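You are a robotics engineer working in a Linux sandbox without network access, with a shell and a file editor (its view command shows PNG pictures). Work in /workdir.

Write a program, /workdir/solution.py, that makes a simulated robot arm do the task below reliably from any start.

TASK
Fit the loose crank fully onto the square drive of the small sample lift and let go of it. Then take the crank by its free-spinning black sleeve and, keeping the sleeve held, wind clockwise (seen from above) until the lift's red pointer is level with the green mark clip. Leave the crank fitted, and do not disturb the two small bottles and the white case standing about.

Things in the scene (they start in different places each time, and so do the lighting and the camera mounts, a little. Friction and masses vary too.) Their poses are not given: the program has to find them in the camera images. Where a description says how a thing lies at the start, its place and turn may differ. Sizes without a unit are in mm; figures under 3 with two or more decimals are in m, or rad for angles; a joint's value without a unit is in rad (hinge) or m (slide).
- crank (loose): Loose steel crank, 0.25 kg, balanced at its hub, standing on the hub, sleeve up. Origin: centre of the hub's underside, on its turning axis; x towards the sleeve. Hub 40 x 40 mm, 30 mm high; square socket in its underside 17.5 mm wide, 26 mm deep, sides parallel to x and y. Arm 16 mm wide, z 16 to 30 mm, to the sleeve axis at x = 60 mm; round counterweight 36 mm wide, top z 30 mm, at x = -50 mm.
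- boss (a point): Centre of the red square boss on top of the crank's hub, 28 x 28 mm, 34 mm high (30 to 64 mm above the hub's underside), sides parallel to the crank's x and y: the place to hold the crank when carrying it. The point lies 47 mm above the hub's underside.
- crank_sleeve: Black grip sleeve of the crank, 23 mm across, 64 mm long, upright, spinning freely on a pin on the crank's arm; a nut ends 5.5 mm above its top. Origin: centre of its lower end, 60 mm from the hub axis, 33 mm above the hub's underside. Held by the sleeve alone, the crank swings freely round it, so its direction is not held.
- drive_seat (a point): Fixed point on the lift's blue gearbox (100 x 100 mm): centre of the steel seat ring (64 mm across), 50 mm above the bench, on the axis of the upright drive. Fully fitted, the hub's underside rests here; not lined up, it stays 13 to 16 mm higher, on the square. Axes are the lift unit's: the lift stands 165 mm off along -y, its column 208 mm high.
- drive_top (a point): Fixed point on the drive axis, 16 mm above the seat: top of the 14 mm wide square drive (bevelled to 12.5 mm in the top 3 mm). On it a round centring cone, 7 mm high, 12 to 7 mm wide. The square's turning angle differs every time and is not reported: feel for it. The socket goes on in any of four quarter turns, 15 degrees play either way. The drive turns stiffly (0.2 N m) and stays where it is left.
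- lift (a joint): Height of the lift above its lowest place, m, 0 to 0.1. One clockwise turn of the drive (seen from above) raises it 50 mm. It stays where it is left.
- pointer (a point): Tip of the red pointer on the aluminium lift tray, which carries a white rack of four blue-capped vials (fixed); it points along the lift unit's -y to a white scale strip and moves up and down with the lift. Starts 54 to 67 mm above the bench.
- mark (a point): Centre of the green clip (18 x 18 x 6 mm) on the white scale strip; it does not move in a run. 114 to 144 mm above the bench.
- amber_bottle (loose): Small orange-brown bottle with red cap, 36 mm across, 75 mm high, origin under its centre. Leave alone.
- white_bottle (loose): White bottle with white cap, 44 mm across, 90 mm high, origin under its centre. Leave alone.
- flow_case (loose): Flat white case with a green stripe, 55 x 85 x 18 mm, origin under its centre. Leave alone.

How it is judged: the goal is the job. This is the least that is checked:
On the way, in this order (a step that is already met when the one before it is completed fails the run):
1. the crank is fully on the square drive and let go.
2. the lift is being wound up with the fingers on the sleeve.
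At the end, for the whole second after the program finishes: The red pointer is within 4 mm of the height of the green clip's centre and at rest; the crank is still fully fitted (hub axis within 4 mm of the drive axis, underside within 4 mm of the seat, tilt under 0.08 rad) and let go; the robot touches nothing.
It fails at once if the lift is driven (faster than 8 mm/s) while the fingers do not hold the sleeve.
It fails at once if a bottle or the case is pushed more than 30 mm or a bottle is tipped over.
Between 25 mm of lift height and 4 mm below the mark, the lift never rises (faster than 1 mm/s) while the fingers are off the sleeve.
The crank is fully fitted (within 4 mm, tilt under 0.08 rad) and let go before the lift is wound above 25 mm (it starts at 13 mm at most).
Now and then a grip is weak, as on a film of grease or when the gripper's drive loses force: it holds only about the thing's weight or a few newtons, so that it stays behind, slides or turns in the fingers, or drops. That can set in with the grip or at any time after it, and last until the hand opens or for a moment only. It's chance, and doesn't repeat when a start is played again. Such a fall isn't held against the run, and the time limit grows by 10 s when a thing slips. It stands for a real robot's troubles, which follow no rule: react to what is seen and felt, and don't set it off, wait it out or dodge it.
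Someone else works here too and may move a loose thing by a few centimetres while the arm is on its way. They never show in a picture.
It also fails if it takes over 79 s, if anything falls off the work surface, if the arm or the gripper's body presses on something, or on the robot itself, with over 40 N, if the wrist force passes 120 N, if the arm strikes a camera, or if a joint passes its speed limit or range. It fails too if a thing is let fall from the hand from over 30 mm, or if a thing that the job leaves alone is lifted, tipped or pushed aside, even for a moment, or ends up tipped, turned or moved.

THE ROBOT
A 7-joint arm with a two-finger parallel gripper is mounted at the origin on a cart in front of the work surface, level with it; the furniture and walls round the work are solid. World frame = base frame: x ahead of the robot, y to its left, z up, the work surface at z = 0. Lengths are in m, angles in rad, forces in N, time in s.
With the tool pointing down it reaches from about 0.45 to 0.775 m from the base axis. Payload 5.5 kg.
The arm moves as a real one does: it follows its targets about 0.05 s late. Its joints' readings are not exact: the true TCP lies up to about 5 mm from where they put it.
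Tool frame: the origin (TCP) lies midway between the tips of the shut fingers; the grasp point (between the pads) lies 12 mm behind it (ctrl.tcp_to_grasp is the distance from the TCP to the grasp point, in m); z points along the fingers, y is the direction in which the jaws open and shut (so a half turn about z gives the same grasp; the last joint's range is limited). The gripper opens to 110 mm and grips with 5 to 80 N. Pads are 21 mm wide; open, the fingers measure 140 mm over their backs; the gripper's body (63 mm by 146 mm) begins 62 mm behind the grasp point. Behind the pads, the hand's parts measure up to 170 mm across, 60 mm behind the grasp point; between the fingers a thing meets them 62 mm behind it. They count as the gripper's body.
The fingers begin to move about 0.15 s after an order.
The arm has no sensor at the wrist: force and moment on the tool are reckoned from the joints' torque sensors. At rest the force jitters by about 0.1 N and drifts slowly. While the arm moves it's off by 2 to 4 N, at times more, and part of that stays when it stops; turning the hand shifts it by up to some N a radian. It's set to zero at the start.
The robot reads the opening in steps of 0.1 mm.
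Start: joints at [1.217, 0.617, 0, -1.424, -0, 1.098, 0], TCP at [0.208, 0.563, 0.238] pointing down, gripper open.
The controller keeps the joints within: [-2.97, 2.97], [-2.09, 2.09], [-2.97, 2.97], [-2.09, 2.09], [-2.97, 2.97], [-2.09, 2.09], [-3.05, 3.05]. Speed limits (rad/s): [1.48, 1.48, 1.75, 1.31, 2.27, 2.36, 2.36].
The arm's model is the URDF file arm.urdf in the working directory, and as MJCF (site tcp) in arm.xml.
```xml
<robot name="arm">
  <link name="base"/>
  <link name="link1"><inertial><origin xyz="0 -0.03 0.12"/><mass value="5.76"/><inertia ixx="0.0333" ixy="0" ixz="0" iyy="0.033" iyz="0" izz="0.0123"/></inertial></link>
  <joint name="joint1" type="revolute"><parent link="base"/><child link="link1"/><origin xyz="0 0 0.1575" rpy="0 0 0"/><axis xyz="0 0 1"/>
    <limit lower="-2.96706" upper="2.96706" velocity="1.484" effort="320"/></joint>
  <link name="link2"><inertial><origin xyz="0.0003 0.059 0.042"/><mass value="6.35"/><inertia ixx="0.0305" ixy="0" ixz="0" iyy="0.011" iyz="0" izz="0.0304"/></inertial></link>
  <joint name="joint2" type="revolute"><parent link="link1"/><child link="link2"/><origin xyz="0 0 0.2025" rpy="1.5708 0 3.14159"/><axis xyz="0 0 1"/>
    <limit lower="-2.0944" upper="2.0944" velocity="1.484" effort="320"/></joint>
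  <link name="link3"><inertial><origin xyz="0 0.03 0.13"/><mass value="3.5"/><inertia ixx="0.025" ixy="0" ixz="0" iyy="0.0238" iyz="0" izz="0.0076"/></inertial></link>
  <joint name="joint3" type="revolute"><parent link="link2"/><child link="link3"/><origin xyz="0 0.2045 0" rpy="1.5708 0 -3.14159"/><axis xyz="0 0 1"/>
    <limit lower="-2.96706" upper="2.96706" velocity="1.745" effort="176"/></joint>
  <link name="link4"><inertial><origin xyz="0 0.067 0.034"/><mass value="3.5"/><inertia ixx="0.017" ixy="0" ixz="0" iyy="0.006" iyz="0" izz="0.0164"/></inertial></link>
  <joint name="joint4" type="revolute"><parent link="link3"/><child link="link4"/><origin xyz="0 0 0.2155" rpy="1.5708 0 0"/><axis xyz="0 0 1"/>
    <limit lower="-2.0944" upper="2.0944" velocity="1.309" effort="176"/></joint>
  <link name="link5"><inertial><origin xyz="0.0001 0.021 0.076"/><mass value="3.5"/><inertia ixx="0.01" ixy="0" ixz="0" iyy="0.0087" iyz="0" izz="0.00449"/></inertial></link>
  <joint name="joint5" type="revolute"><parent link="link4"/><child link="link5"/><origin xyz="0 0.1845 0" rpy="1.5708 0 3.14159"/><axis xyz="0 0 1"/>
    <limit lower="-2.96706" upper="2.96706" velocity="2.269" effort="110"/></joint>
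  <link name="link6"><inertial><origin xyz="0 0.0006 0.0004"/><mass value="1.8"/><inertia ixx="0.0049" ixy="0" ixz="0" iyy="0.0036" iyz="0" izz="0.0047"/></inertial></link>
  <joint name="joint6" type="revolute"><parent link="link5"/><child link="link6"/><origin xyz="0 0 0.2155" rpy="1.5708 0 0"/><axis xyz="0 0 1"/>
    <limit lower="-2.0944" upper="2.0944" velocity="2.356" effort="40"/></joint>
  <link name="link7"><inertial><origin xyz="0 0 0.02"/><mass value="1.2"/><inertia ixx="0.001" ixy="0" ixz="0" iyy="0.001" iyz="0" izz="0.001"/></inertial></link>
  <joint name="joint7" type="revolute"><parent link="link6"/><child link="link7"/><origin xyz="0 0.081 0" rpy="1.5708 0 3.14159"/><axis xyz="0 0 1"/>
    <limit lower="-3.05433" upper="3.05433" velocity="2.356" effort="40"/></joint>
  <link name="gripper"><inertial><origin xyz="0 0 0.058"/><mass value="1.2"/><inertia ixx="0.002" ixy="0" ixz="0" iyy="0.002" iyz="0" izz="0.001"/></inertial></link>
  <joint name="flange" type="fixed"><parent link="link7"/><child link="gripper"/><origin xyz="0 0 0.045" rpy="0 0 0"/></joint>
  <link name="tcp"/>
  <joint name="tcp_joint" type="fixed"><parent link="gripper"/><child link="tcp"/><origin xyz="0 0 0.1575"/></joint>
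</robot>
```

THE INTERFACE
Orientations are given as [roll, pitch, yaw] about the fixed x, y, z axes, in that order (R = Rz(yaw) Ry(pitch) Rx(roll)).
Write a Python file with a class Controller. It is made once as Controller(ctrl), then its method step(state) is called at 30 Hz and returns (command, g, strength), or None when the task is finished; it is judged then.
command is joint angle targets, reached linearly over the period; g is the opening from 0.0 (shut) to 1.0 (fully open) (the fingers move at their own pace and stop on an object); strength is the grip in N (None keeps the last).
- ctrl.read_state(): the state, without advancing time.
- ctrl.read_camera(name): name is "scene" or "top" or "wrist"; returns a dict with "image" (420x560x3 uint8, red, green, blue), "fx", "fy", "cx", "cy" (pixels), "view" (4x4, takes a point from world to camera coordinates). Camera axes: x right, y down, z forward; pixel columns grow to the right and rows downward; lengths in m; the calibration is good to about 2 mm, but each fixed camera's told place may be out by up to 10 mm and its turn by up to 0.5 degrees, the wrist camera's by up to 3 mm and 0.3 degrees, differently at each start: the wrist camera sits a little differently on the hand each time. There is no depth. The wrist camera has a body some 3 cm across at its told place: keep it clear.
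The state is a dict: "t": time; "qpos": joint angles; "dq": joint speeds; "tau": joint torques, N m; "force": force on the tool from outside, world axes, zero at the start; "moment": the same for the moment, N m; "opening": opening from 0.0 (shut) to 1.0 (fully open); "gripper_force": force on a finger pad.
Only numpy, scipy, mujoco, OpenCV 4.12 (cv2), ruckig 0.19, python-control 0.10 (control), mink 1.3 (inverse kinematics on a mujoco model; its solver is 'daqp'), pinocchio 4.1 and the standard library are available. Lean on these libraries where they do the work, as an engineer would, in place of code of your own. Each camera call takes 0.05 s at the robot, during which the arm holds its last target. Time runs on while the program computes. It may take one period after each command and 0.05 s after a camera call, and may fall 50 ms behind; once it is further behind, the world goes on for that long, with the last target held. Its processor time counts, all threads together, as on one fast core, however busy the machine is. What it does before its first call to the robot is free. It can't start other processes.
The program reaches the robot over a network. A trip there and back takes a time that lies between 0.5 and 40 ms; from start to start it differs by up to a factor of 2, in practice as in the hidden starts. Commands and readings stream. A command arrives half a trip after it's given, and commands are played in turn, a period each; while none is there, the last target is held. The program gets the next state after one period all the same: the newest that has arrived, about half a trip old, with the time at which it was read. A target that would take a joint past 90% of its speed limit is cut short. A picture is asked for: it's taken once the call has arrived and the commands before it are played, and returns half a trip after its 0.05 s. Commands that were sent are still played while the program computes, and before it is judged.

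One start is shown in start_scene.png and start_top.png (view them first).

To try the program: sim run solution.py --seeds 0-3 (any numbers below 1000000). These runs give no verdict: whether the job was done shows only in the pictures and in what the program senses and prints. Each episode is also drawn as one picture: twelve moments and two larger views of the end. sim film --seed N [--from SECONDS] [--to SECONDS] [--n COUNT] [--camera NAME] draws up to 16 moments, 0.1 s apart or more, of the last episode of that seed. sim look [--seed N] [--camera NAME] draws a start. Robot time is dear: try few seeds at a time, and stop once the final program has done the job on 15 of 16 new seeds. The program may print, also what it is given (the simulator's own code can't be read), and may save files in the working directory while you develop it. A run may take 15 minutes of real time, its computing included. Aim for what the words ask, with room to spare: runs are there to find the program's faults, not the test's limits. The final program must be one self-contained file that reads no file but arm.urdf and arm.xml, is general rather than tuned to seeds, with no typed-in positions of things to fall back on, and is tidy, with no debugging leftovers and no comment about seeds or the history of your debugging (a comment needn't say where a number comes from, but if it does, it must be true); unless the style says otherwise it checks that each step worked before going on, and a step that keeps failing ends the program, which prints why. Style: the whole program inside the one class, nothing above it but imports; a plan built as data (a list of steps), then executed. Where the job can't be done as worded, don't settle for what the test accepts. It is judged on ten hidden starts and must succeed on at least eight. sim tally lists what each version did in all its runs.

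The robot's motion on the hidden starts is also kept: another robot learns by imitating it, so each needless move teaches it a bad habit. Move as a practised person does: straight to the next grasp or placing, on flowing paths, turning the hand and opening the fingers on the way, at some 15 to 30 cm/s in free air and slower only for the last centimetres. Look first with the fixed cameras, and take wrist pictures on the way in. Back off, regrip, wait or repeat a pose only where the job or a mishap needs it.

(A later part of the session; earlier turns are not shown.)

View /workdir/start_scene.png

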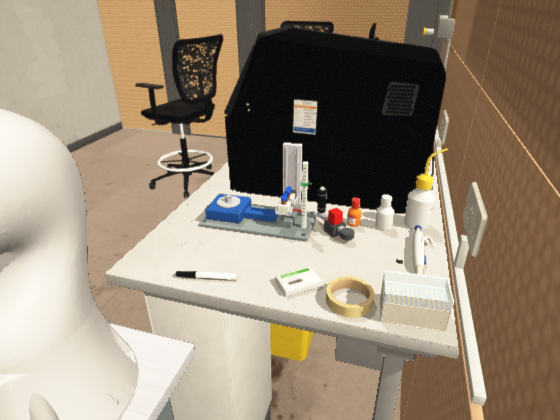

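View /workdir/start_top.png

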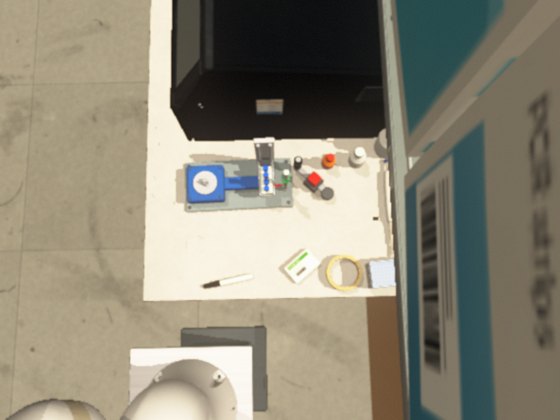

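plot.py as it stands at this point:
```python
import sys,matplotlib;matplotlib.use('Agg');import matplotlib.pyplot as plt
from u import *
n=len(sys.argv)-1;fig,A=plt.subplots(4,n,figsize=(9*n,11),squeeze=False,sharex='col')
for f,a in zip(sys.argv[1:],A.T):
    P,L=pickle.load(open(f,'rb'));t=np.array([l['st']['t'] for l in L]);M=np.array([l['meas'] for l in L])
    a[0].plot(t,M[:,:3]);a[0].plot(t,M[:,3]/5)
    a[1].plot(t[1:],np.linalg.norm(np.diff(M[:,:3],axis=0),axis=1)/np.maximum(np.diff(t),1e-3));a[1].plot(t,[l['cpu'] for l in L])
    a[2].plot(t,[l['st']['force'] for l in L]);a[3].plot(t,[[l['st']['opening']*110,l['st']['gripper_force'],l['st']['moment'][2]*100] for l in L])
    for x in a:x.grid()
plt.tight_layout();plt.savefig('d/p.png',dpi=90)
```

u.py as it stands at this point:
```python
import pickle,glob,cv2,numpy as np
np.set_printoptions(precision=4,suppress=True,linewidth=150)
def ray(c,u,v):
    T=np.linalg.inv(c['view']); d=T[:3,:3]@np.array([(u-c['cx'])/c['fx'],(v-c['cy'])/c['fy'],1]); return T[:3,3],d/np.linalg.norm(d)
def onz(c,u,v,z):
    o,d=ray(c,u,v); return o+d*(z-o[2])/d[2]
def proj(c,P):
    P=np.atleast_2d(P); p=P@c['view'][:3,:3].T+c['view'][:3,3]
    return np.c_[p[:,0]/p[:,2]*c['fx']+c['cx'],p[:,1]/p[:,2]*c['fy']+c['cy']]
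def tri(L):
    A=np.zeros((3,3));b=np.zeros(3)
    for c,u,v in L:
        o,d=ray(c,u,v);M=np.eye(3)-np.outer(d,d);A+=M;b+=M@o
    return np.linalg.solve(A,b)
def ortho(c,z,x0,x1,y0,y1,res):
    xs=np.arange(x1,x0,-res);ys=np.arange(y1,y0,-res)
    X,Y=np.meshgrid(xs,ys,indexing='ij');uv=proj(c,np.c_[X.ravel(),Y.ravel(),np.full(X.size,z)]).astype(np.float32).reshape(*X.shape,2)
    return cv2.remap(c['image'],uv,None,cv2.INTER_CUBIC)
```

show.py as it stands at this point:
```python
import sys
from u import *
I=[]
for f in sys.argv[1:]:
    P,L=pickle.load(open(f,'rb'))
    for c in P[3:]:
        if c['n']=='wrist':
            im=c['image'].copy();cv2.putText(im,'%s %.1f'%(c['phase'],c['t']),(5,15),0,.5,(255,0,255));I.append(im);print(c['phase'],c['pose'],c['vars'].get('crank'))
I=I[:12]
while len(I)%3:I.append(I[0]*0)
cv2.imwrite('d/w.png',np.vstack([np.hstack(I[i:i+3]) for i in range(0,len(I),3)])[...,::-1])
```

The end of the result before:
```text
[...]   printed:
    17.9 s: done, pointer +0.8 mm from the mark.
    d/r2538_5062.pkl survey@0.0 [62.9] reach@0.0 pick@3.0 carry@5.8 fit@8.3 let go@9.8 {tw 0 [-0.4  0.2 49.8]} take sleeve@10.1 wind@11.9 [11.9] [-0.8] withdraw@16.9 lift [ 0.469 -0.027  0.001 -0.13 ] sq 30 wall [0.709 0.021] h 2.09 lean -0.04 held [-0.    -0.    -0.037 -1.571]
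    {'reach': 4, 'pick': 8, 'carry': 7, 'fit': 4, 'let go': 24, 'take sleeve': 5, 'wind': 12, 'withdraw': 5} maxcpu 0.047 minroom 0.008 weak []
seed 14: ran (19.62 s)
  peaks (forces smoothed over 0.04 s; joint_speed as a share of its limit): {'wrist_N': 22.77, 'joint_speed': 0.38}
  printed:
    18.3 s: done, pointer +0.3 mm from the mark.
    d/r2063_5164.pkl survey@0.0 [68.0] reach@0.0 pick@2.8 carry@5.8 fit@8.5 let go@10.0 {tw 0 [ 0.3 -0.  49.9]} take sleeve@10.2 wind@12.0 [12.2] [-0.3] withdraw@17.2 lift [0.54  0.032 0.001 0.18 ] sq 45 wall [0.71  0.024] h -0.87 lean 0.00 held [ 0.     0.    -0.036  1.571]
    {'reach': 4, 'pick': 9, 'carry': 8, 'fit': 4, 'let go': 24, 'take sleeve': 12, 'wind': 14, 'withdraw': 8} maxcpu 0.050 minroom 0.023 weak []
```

```bash
cd /workdir; python plot.py d/r2219_5049.pkl d/r2063_5164.pkl; ls -t pics | grep _35 | head -1 | xargs -I{} cp pics/{} d/z.png; cat solution.py | sed -n '/the steps/,$p'
```

View /workdir/d/p.png

View /workdir/d/z.png

```text
    # ------------------------------------------------------------------ the steps

    def survey(self):
        top = self.look("top")
        self.lift, self.crank = self.spot_lift(top), self.spot_crank(top)
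        if self.lift is None or self.crank is None:
            yield
            return "the lift or the crank does not show in the top picture"
        self.wall = self.spot_wall(top)
        self.square = self.lift[3]
        if not self.calibrate_wrist_camera():
            return "the pads do not show in the wrist picture"
        return self.read_pointer()

    def over(self, pose, height=CLEAR_HEIGHT):
        return np.r_[pose[:2], height, pose[3]]

    def drive_view(self, heading, height=CLEAR_HEIGHT):
        """A pose from which the wrist camera has the drive in full view."""
        return np.r_[self.lift[:2], height, heading] - 0.03 * self.along(heading)

    def reach_over_lift(self):
        """Heads for the crank by way of the gearbox, and takes a wrist picture of the drive in passing."""
        self.gap = self.JAW_GAP
        self.grasp = self.boss_grasp(spare=0.04)
        legs = [np.linalg.norm(point[:2] - self.lift[:2]) for point in (self.pose, self.grasp)]
        view = self.drive_view(self.pose[3] + (self.grasp[3] - self.pose[3]) * legs[0] / sum(legs))
        onward = (self.grasp - self.pose)[:2]
        yield from self.move([view, self.over(self.grasp)], radius=0.2, slow=(view, 0.15),
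                             until=lambda: (self.pose - view)[:2] @ onward > -0.01)
        return self.locate_drive()

    def locate_drive(self):
        shot = self.look("wrist")
        lift = self.measure_seat(shot, self.lift, (25, 5, 2))
        if lift is None:
            return "the seat ring does not show in the wrist picture"
        shift = lift - self.lift        # the top camera's error, much the same for all that it saw
        self.crank, self.grasp, self.wall = self.crank + shift, self.grasp + shift, self.wall + shift[:2]
        self.lift = lift
        self.square = self.measure_square(shot)
        return None

    def locate_crank(self, heights, z_spread, likely_turn=None):
        """Looks with the wrist camera for the crank, upright at about one of the heights; True if found."""
        shot = self.look("wrist")
        for z in heights:
            crank = self.spot_crank(shot, z, likely_turn)
            if crank is not None:
                crank = self.measure_boss(shot, crank, [0.01, 0.01, z_spread, 0.1, 0.0])
            if crank is not None and abs(crank[2] - z) < 0.02:
                self.crank = crank[:4]
                return True
        return False

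    def pick_crank(self):
        look_height = self.grasp[2] + 0.135
        if self.pose[2] > look_height + 0.01:
            route = [self.over(self.grasp, self.pose[2]), self.grasp]
            yield from self.move(route, self.widest_corner(route), slow=(self.over(self.grasp, look_height), 0.17),
                                 until=lambda: self.pose[2] < look_height)
            if not self.locate_crank([self.crank[2]], 0.0, self.crank[3]):
                return "the crank does not show in the wrist picture"
            self.grasp = self.boss_grasp()
        route = [self.over(self.grasp, min(self.pose[2], self.grasp[2] + 0.085)), self.grasp]
        if self.clearance(self.rounded_path(route, 0.03)[1][::15]) < 0.002:
            return "the crank has been moved and the hand has no room on the way to it"
        rest = self.force()
        if (yield from self.move(route, 0.03, slow=(self.grasp, 0.09), until=lambda: self.force()[2] - rest[2] > 18)):
            return "the hand met something on the way down"

        crank = self.measure_boss(self.look("wrist"), self.crank, [0.005, 0.005, 0.005, 0.1, 0.0], (20, 6, 3))
        if crank is None or np.linalg.norm(crank[:2] - self.grasp[:2]) > 0.007:
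            return "the crank has been moved"
        if abs(crank[2]) < 0.006:       # standing on the bench, it shows the bench's height as the arm reckons it
            self.lift[2] = crank[2]
        if np.linalg.norm((crank[:4] - self.crank)[:3]) > 0.004:
            self.grasp[:3] += (crank[:4] - self.crank)[:3]
            yield from self.move([self.grasp])
        self.crank = crank[:4]
        quarter_turns = round(self.wrap(crank[3] - self.grasp[3]) / (np.pi / 2))
        self.held = np.r_[self.localise(crank[:3], self.grasp) * [1, 0, 1], quarter_turns * np.pi / 2]
        self.gap, self.grip = 0.0, self.BOSS_GRIP
        yield
        self.winding_grips = self.rate_winding_grips()      # worked out while the fingers close
        self.fit_heading = self.fitting_heading()
        return (yield from self.close_on(self.BOSS_WIDTH, self.BOSS_GRIP))

    def hand_for_hub(self, height, heading):
        """The hand's pose that puts the held crank's hub on the drive axis, `height` above the seat."""
        offset = self.place([self.held[:3]], [0, 0, 0, heading])[0]
        return np.r_[self.lift[:3] + [0, 0, self.SEAT + height] - offset, heading]

    def carry_route(self, end):
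        """Up, over the lift and down; or only a small hop if the crank is at the drive already."""
        near = np.linalg.norm((end - self.pose)[:2]) < 0.04
        height = max(self.pose[2], (self.SEAT + self.CONE_TOP + 0.035 if near else self.CLEAR_HEIGHT) - self.held[2])
        return [self.over(self.pose, height), self.over(end, height), end]

    def carry_crank(self):
        end = self.hand_for_hub(self.CONE_TOP, self.fit_heading)

        def trouble():
            # A weak grip is put right on the spot; later on, the drive is the nearest place to set down.
            if np.linalg.norm((self.pose - self.grasp)[:2]) < 0.02 or not self.holds(self.BOSS_WIDTH):
                return self.grip_fault(self.BOSS_WIDTH)
            return None

        def above_cone():
            return self.velocity[2] < 0 and np.linalg.norm((self.pose - end)[:3]) < 0.028

        route = self.carry_route(end)
        yield from self.move(route, self.widest_corner(route, self.held), slow=(end, 0.08),
                             until=lambda: trouble() or above_cone())
        return trouble() or self.check_held_crank()

    def check_held_crank(self):
        """Takes up any sliding of the crank in the fingers; returns what is wrong, if anything."""
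        shot = dict(self.look("wrist"), view=self.hand_view)
        seen = self.measure_boss(shot, np.r_[self.held[:3], 0.0], [0.005, 0.001, 0.005, 0.01, 0.1], (30, 8, 3))
        if seen is None or abs(seen[4]) > 0.2:
            return "the crank has turned in the fingers"
        if np.linalg.norm(seen[:3] - self.held[:3]) > 0.0025:
            self.held[:3] = seen[:3] * [1, 0, 1]
        return None

    def lower_until_felt(self, rest_height):
        """Lowers the held crank until it meets something, slowly where the hand's height says it should."""
        rest = self.force()[2]
        while self.pose[2] > rest_height - 0.002 and self.force()[2] - rest < 5:
            speed = np.interp(self.pose[2] - rest_height, [0.002, 0.005], [0.012, 0.035])
            yield from self.go_to(self.pose - [0, 0, speed * self.DT, 0])
        self.velocity = np.zeros(4)

    def fit_crank(self):
        """Lowers the socket onto the square. If it rests on top, lifts it a little and tries another turn."""
        self.grip = self.FITTING_GRIP
        inward = -np.sign(self.fit_heading)
        above = self.hand_for_hub(self.CONE_TOP + 0.003, self.fit_heading)
        yield from self.move([above], slow=(above, 0.035), stop=False)
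        for twist in inward * np.radians([-25, 25, 45, 12, -12, np.nan]):
            seated = self.hand_for_hub(0.0, self.pose[3])[2]
            yield from self.lower_until_felt(seated)
            if self.pose[2] < seated + 0.006 or not self.holds(self.BOSS_WIDTH):
                return None
            yield from self.move([self.over(self.pose, self.pose[2] + 0.006)])
            problem = self.check_held_crank()
            if problem or np.isnan(twist):
                return problem or "the socket does not go onto the square"
            yield from self.move([self.over(self.hand_for_hub(0.0, self.fit_heading + twist), self.pose[2])])
            yield from self.pause(0.1)

    def crank_is_fitted(self):
        off_axis, height = np.linalg.norm((self.crank - self.lift)[:2]), self.crank[2] - self.lift[2] - self.SEAT
        return off_axis < 0.0045 and height < 0.006

    def let_go_of_boss(self):
        yield from self.release()
        self.crank = np.r_[self.lift[:3] + [0, 0, self.SEAT], self.pose[3] + self.held[3]]
        seen = self.measure_boss(self.look("wrist"), self.crank, [0.005, 0.005, 0.01, 0.1, 0.02], (20, 6, 3))
        if seen is not None:
            self.crank = seen[:4]
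        if seen is None or not self.crank_is_fitted():
            return "the crank is not down on the seat"
        self.slack = self.PLAY
        return None

    def take_sleeve(self):
        self.angle = self.crank[3]
        heading, self.wanted_lean, _ = self.winding_grip(self.pose[3])
        goal = self.sleeve_pose(self.angle, heading)
        height = max(self.pose[2], self.lift[2] + self.SEAT + self.SLEEVE_TOP + 0.02)
        route = [self.over(self.pose, height), self.over(goal, height), goal]
        rest = self.force()
        if (yield from self.move(route, 0.03, until=lambda: np.linalg.norm(self.force() - rest) > 20)):
            return "the hand met something on the way to the sleeve"
        return (yield from self.close_on(self.SLEEVE_WIDTH, self.SLEEVE_GRIP))

    def turn_crank(self, amount):
        """Takes the held sleeve round the drive, clockwise if `amount` is positive.

        A long turn is trimmed, shortly before its end, by another look at the pointer.
        """
        start, heading, slack, rest = self.angle, self.pose[3], self.slack, self.force()
        advance = self.profile(0.0, self.WIND_ACCEL)
        arrived, trimmed = False, amount < 3
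        while not arrived:
            wound, arrived = advance(abs(amount), self.WIND_SPEED)
            wound *= np.sign(amount)
            self.angle, self.slack = start - wound, np.clip(slack - wound, 0, 2 * self.PLAY)
            yield from self.go_to(self.sleeve_pose(self.angle, heading))
            problem = self.grip_fault(self.SLEEVE_WIDTH)
            if np.linalg.norm(self.force() - rest) > 35:
                problem = "the crank binds"
            if problem:
                self.velocity *= 0.5
                return problem
            if not trimmed and amount - wound < 1.3:
                trimmed = True
                if self.read_pointer() is None:
                    to_go = self.shortfall / self.RISE_PER_RAD - self.LAG * self.WIND_SPEED
                    amount = wound + np.clip(to_go, 0.7, 2.5)
        return None

    def wind(self):
        for _ in range(self.ATTEMPTS):
            if abs(self.shortfall) > self.LEVEL:
                free = self.slack if self.shortfall > 0 else self.slack - 2 * self.PLAY
                problem = yield from self.turn_crank(self.shortfall / self.RISE_PER_RAD + free)
                if problem:
                    return problem
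            yield from self.pause(0.07)
            problem = self.read_pointer()
            if problem or abs(self.shortfall) <= self.LEVEL:
                return problem
        return "the pointer does not come level with the mark"

    def read_pointer(self):
        shortfall = self.measure_shortfall(self.look("scene"))
        if shortfall is None:
            return "the pointer or the mark does not show in the scene picture"
        self.shortfall = shortfall
        return None

    def withdraw(self):
        yield from self.release()
        if self.opening() < self.SLEEVE_WIDTH + 0.005:
            return "the jaws do not open"
        yield from self.move([self.over(self.pose, self.SEAT + self.SLEEVE_TOP + 0.025)])
        return None

    # ------------------------------------------------------------------ after a mishap

    def find_drive_again(self):
        yield from self.move([self.drive_view(self.pose[3] + 0.3)])
        return self.locate_drive()

    def put_crank_back(self):
        """Sets the crank down where it was taken from and lets go, for a fresh grip."""
        def dropped():
            return None if self.holds(self.BOSS_WIDTH) else "the crank is not in the fingers"

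        if dropped():
            return dropped()
        self.grip = self.BOSS_GRIP
        end = self.over(self.grasp, min(self.pose[2], self.grasp[2] + 0.025))
        straight_up = np.linalg.norm((self.pose - end)[:2]) < 0.005
        route = [end] if straight_up else self.carry_route(end)
        yield from self.move(route, self.widest_corner(route, self.held), slow=(end, 0.035), stop=False, until=dropped)
        if dropped():
            return dropped()
        self.grip = self.FITTING_GRIP
        yield from self.lower_until_felt(self.grasp[2])
        yield from self.release()
        return None

    def find_crank_again(self):
        """Looks from where the hand is, and then from above the places where the crank may be."""
        yield from self.release()
        self.wanted_lean = 0.0
        spots = [self.pose, self.grasp, (self.grasp + self.lift) / 2, self.lift]
        heights = [max(self.pose[2], self.crank[2] + 0.13)] + [0.3] * 3
        for spot, height in zip(spots, heights):
            yield from self.move([self.over(self.pose, max(height, self.pose[2])), np.r_[spot[:2], height, self.pose[3]]])
            yield from self.pause(0.1)
            if self.locate_crank([0.005, 0.035, 0.060], 0.01):
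                break
        else:
            return "the crank is nowhere to be seen standing upright"
        self.grasp = self.boss_grasp()
        route = [self.over(self.grasp, min(self.pose[2], self.grasp[2] + 0.085)), self.grasp]
        if self.clearance(self.rounded_path(route, 0.03)[1][::15]) < 0.004:
            if self.clearance(self.grasp) < 0.002:
                return "the crank stands where the hand has no room"
            yield from self.move([self.over(self.pose, max(self.pose[2], self.CLEAR_HEIGHT))])
        return None

    def find_sleeve_again(self):
        """Lifts the hand off the sleeve and looks at the crank and the pointer."""
        if self.opening() > self.SLEEVE_WIDTH - 0.003:     # else shut beside the sleeve, which opening might push
            yield from self.release()
        height = self.SEAT + self.SLEEVE_TOP + 0.035
        yield from self.move([self.over(self.pose, height), self.drive_view(self.pose[3], height)], 0.03,
                             until=lambda: self.pose[2] > height - 0.03)
        self.gap = self.JAW_GAP
        yield from self.move([self.drive_view(self.pose[3], height)])
        if not self.locate_crank([self.lift[2] + self.SEAT], 0.005) or not self.crank_is_fitted():
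            return "the crank is no longer on the seat"
        return self.read_pointer()
```

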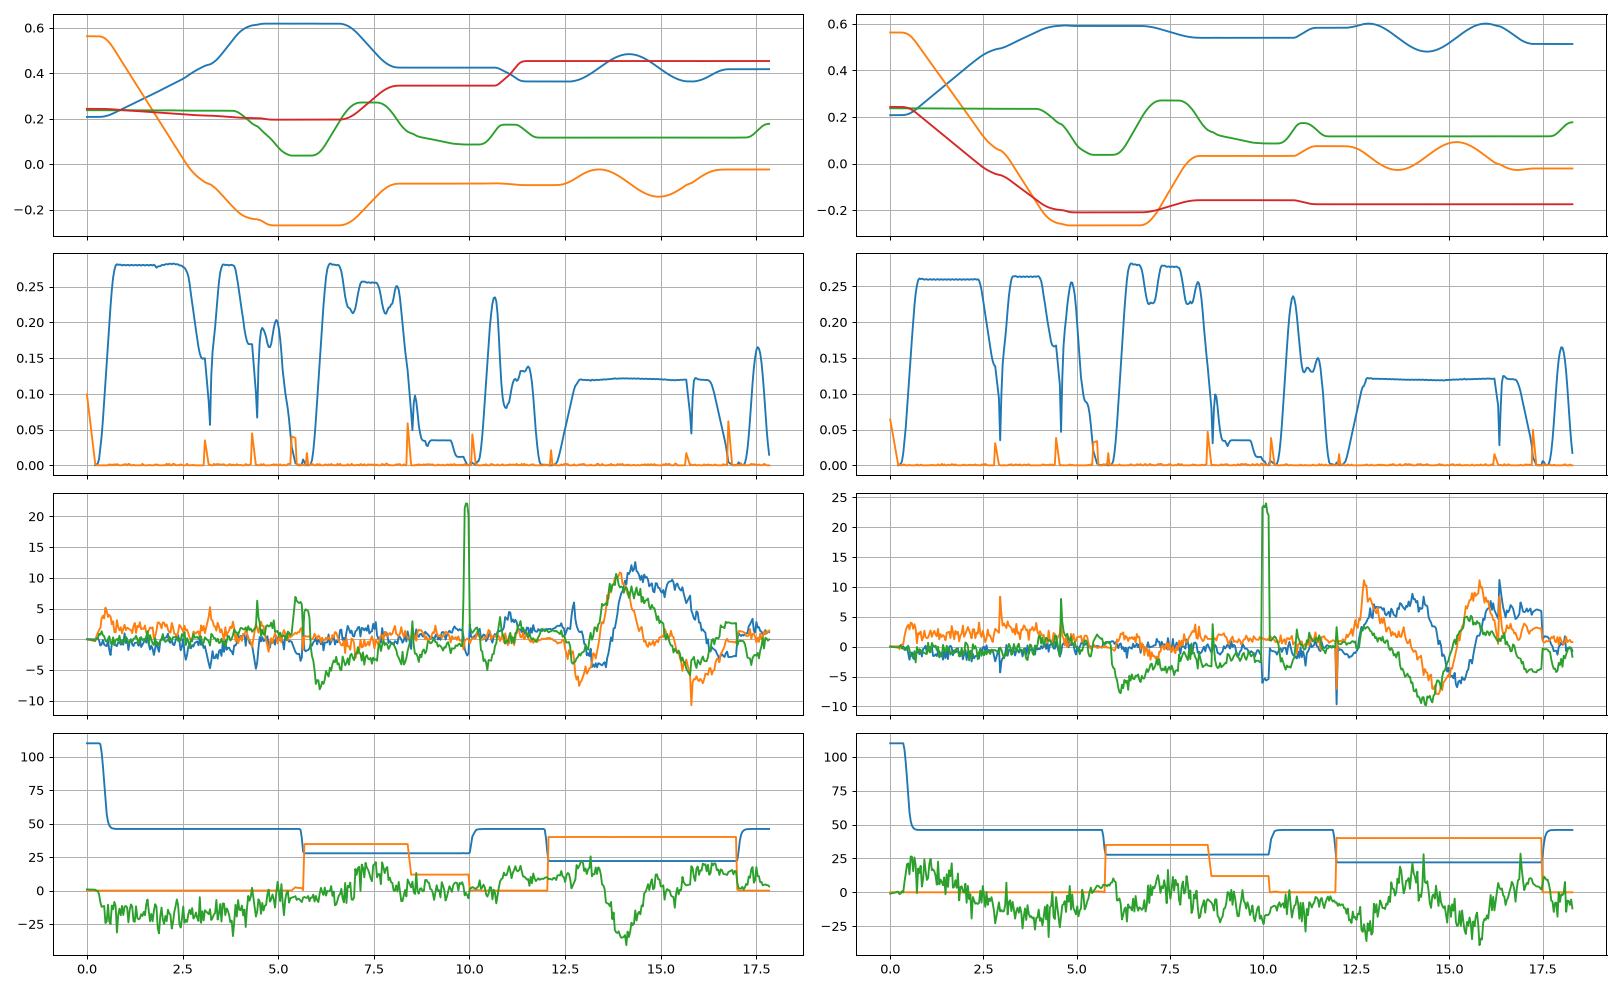

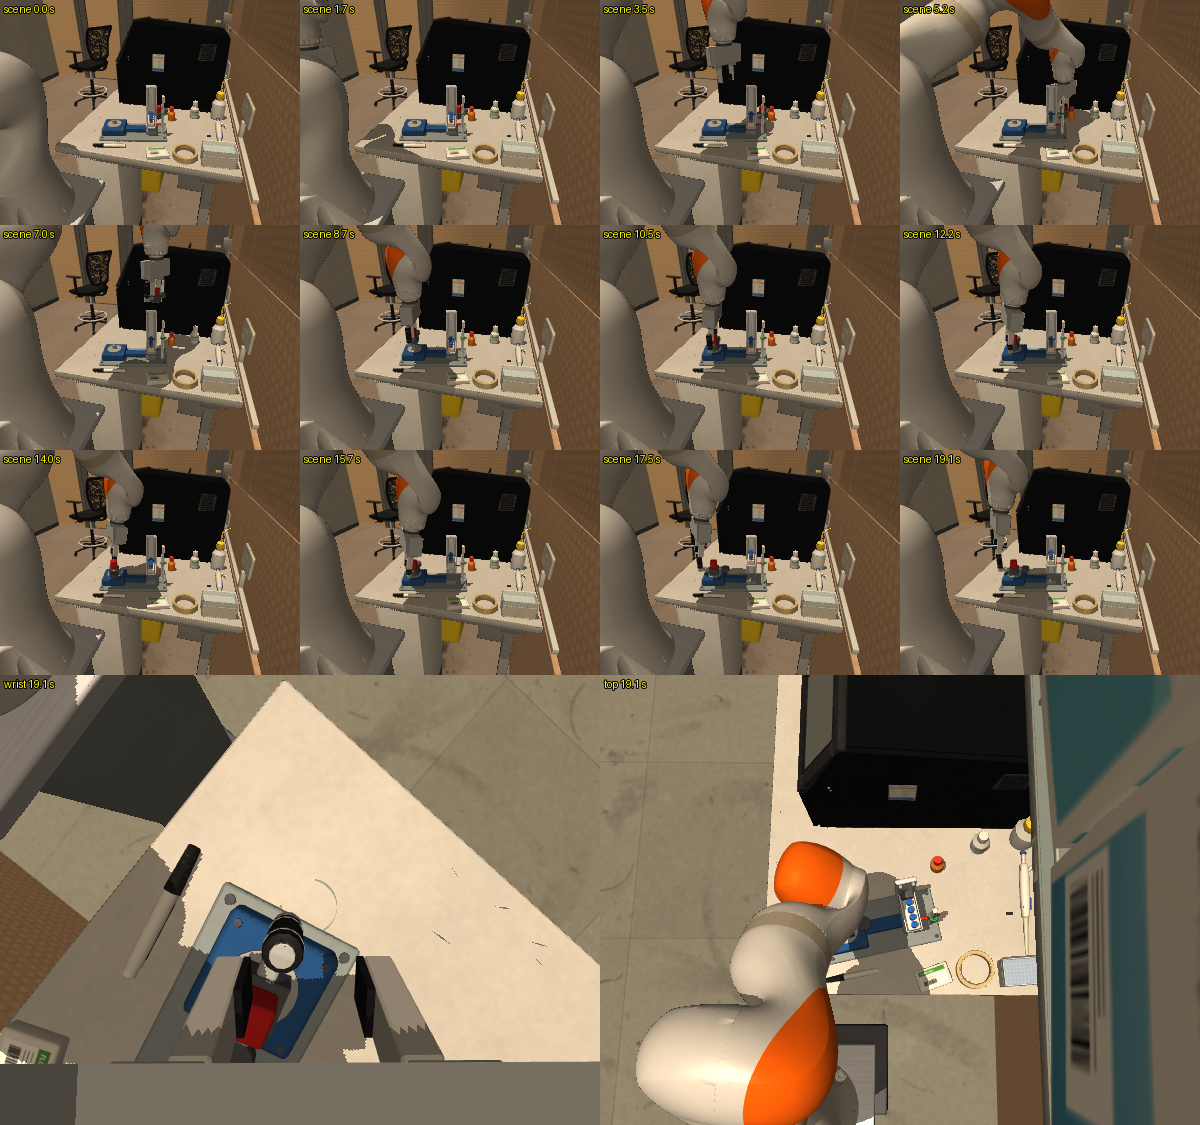

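```bash
cd /workdir; python -c "
from u import *
for f in ('2219_5049','2063_5164','2291_5005','2061_5108'):
  P,L=pickle.load(open(f'd/r{f}.pkl','rb'));print(f)
  for l in L:
    s=l['st']
    if s['gripper_force']>0 and s['opening']*110>30: print(round(s['t'],2),l['phase'],l['meas'][2].round(4),round(s['opening']*110,1),round(s['gripper_force'],1),s['force'].round(1))
"; python show.py d/r2219_5049.pkl >/dev/null
```

View /workdir/d/w.png

```text
2219_5049
5.35 pick 0.0378 46.0 0.1 [-0.4  0.5  0.9]
5.45 pick 0.0376 46.0 2.5 [-2.1  1.1  6.9]
5.48 pick 0.0376 46.0 2.2 [-2.3  0.9  6.3]
5.52 pick 0.0376 46.0 2.0 [-2.4  1.2  6. ]
5.55 pick 0.0376 46.0 2.0 [-2.4  1.2  5.9]
5.58 pick 0.0376 45.5 1.9 [-3.5  1.7  6.1]
5.62 pick 0.0376 39.3 1.9 [-3.   1.9  5.7]
10.07 take sleeve 0.0862 40.4 0.2 [0.2 0.2 1. ]
10.17 take sleeve 0.0862 45.2 0.4 [0.7 0.2 1.8]
10.2 take sleeve 0.0862 45.6 0.4 [1.1 1.1 1.9]
10.23 take sleeve 0.0863 45.8 0.3 [1.4 0.5 0.8]
10.27 take sleeve 0.0866 45.9 0.3 [1.7 0.4 0.7]
17.1 withdraw 0.1169 41.7 0.0 [ 0.5  1.3 -0.3]
2063_5164
5.45 pick 0.0376 46.0 0.3 [0.1 0.4 0.9]
5.55 pick 0.0375 46.0 0.8 [ 0.1 -0.2  2. ]
5.58 pick 0.0375 46.0 0.7 [ 0.1 -0.2  1.7]
5.62 pick 0.0375 46.0 0.6 [-0.1  0.   1.5]
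5.65 pick 0.0375 46.0 0.6 [-0.1 -0.1  1.3]
5.68 pick 0.0375 46.0 0.6 [-0.1 -0.1  1.4]
10.31 take sleeve 0.0862 45.0 0.5 [-0.8  1.1  1.7]
10.34 take sleeve 0.0862 45.5 0.5 [-0.9  0.8  1.5]
10.38 take sleeve 0.0862 45.8 0.4 [-1.3  0.8  1.1]
10.41 take sleeve 0.0865 45.9 0.3 [-0.8  0.6  0.6]
10.44 take sleeve 0.0871 45.9 0.0 [-0.3  0.8 -0.7]
2291_5005
5.64 pick 0.0377 46.0 0.3 [-2.4  2.1  0.7]
5.73 pick 0.0375 46.0 1.2 [-3.1  2.2  3.5]
5.77 pick 0.0375 46.0 1.0 [-3.4  2.2  3. ]
5.8 pick 0.0375 46.0 1.0 [-3.2  2.5  2.5]
5.83 pick 0.0375 46.0 0.9 [-3.3  2.6  2.3]
5.87 pick 0.0376 45.5 1.0 [-4.   1.9  2.5]
10.67 take sleeve 0.0862 40.4 0.1 [-2.2  3.   0.1]
10.77 take sleeve 0.0862 45.3 0.3 [-2.2  3.5  1. ]
10.8 take sleeve 0.0862 45.6 0.3 [-1.9  3.8  1. ]
10.83 take sleeve 0.0863 45.8 0.2 [-1.3  3.6  0.3]
10.87 take sleeve 0.0866 45.9 0.2 [-1.2  3.6 -0.9]
2061_5108
5.18 pick 0.0373 46.0 0.0 [-0.7 -1.8  1.3]
9.68 take sleeve 0.0865 45.2 0.2 [-0.8 -1.1  2.2]
9.71 take sleeve 0.0865 45.6 0.2 [-0.4 -0.2  1.9]
9.74 take sleeve 0.0866 45.8 0.2 [-0.7 -1.4  1.5]
9.78 take sleeve 0.087 45.9 0.0 [ 0.9 -1.5  0.8]
```

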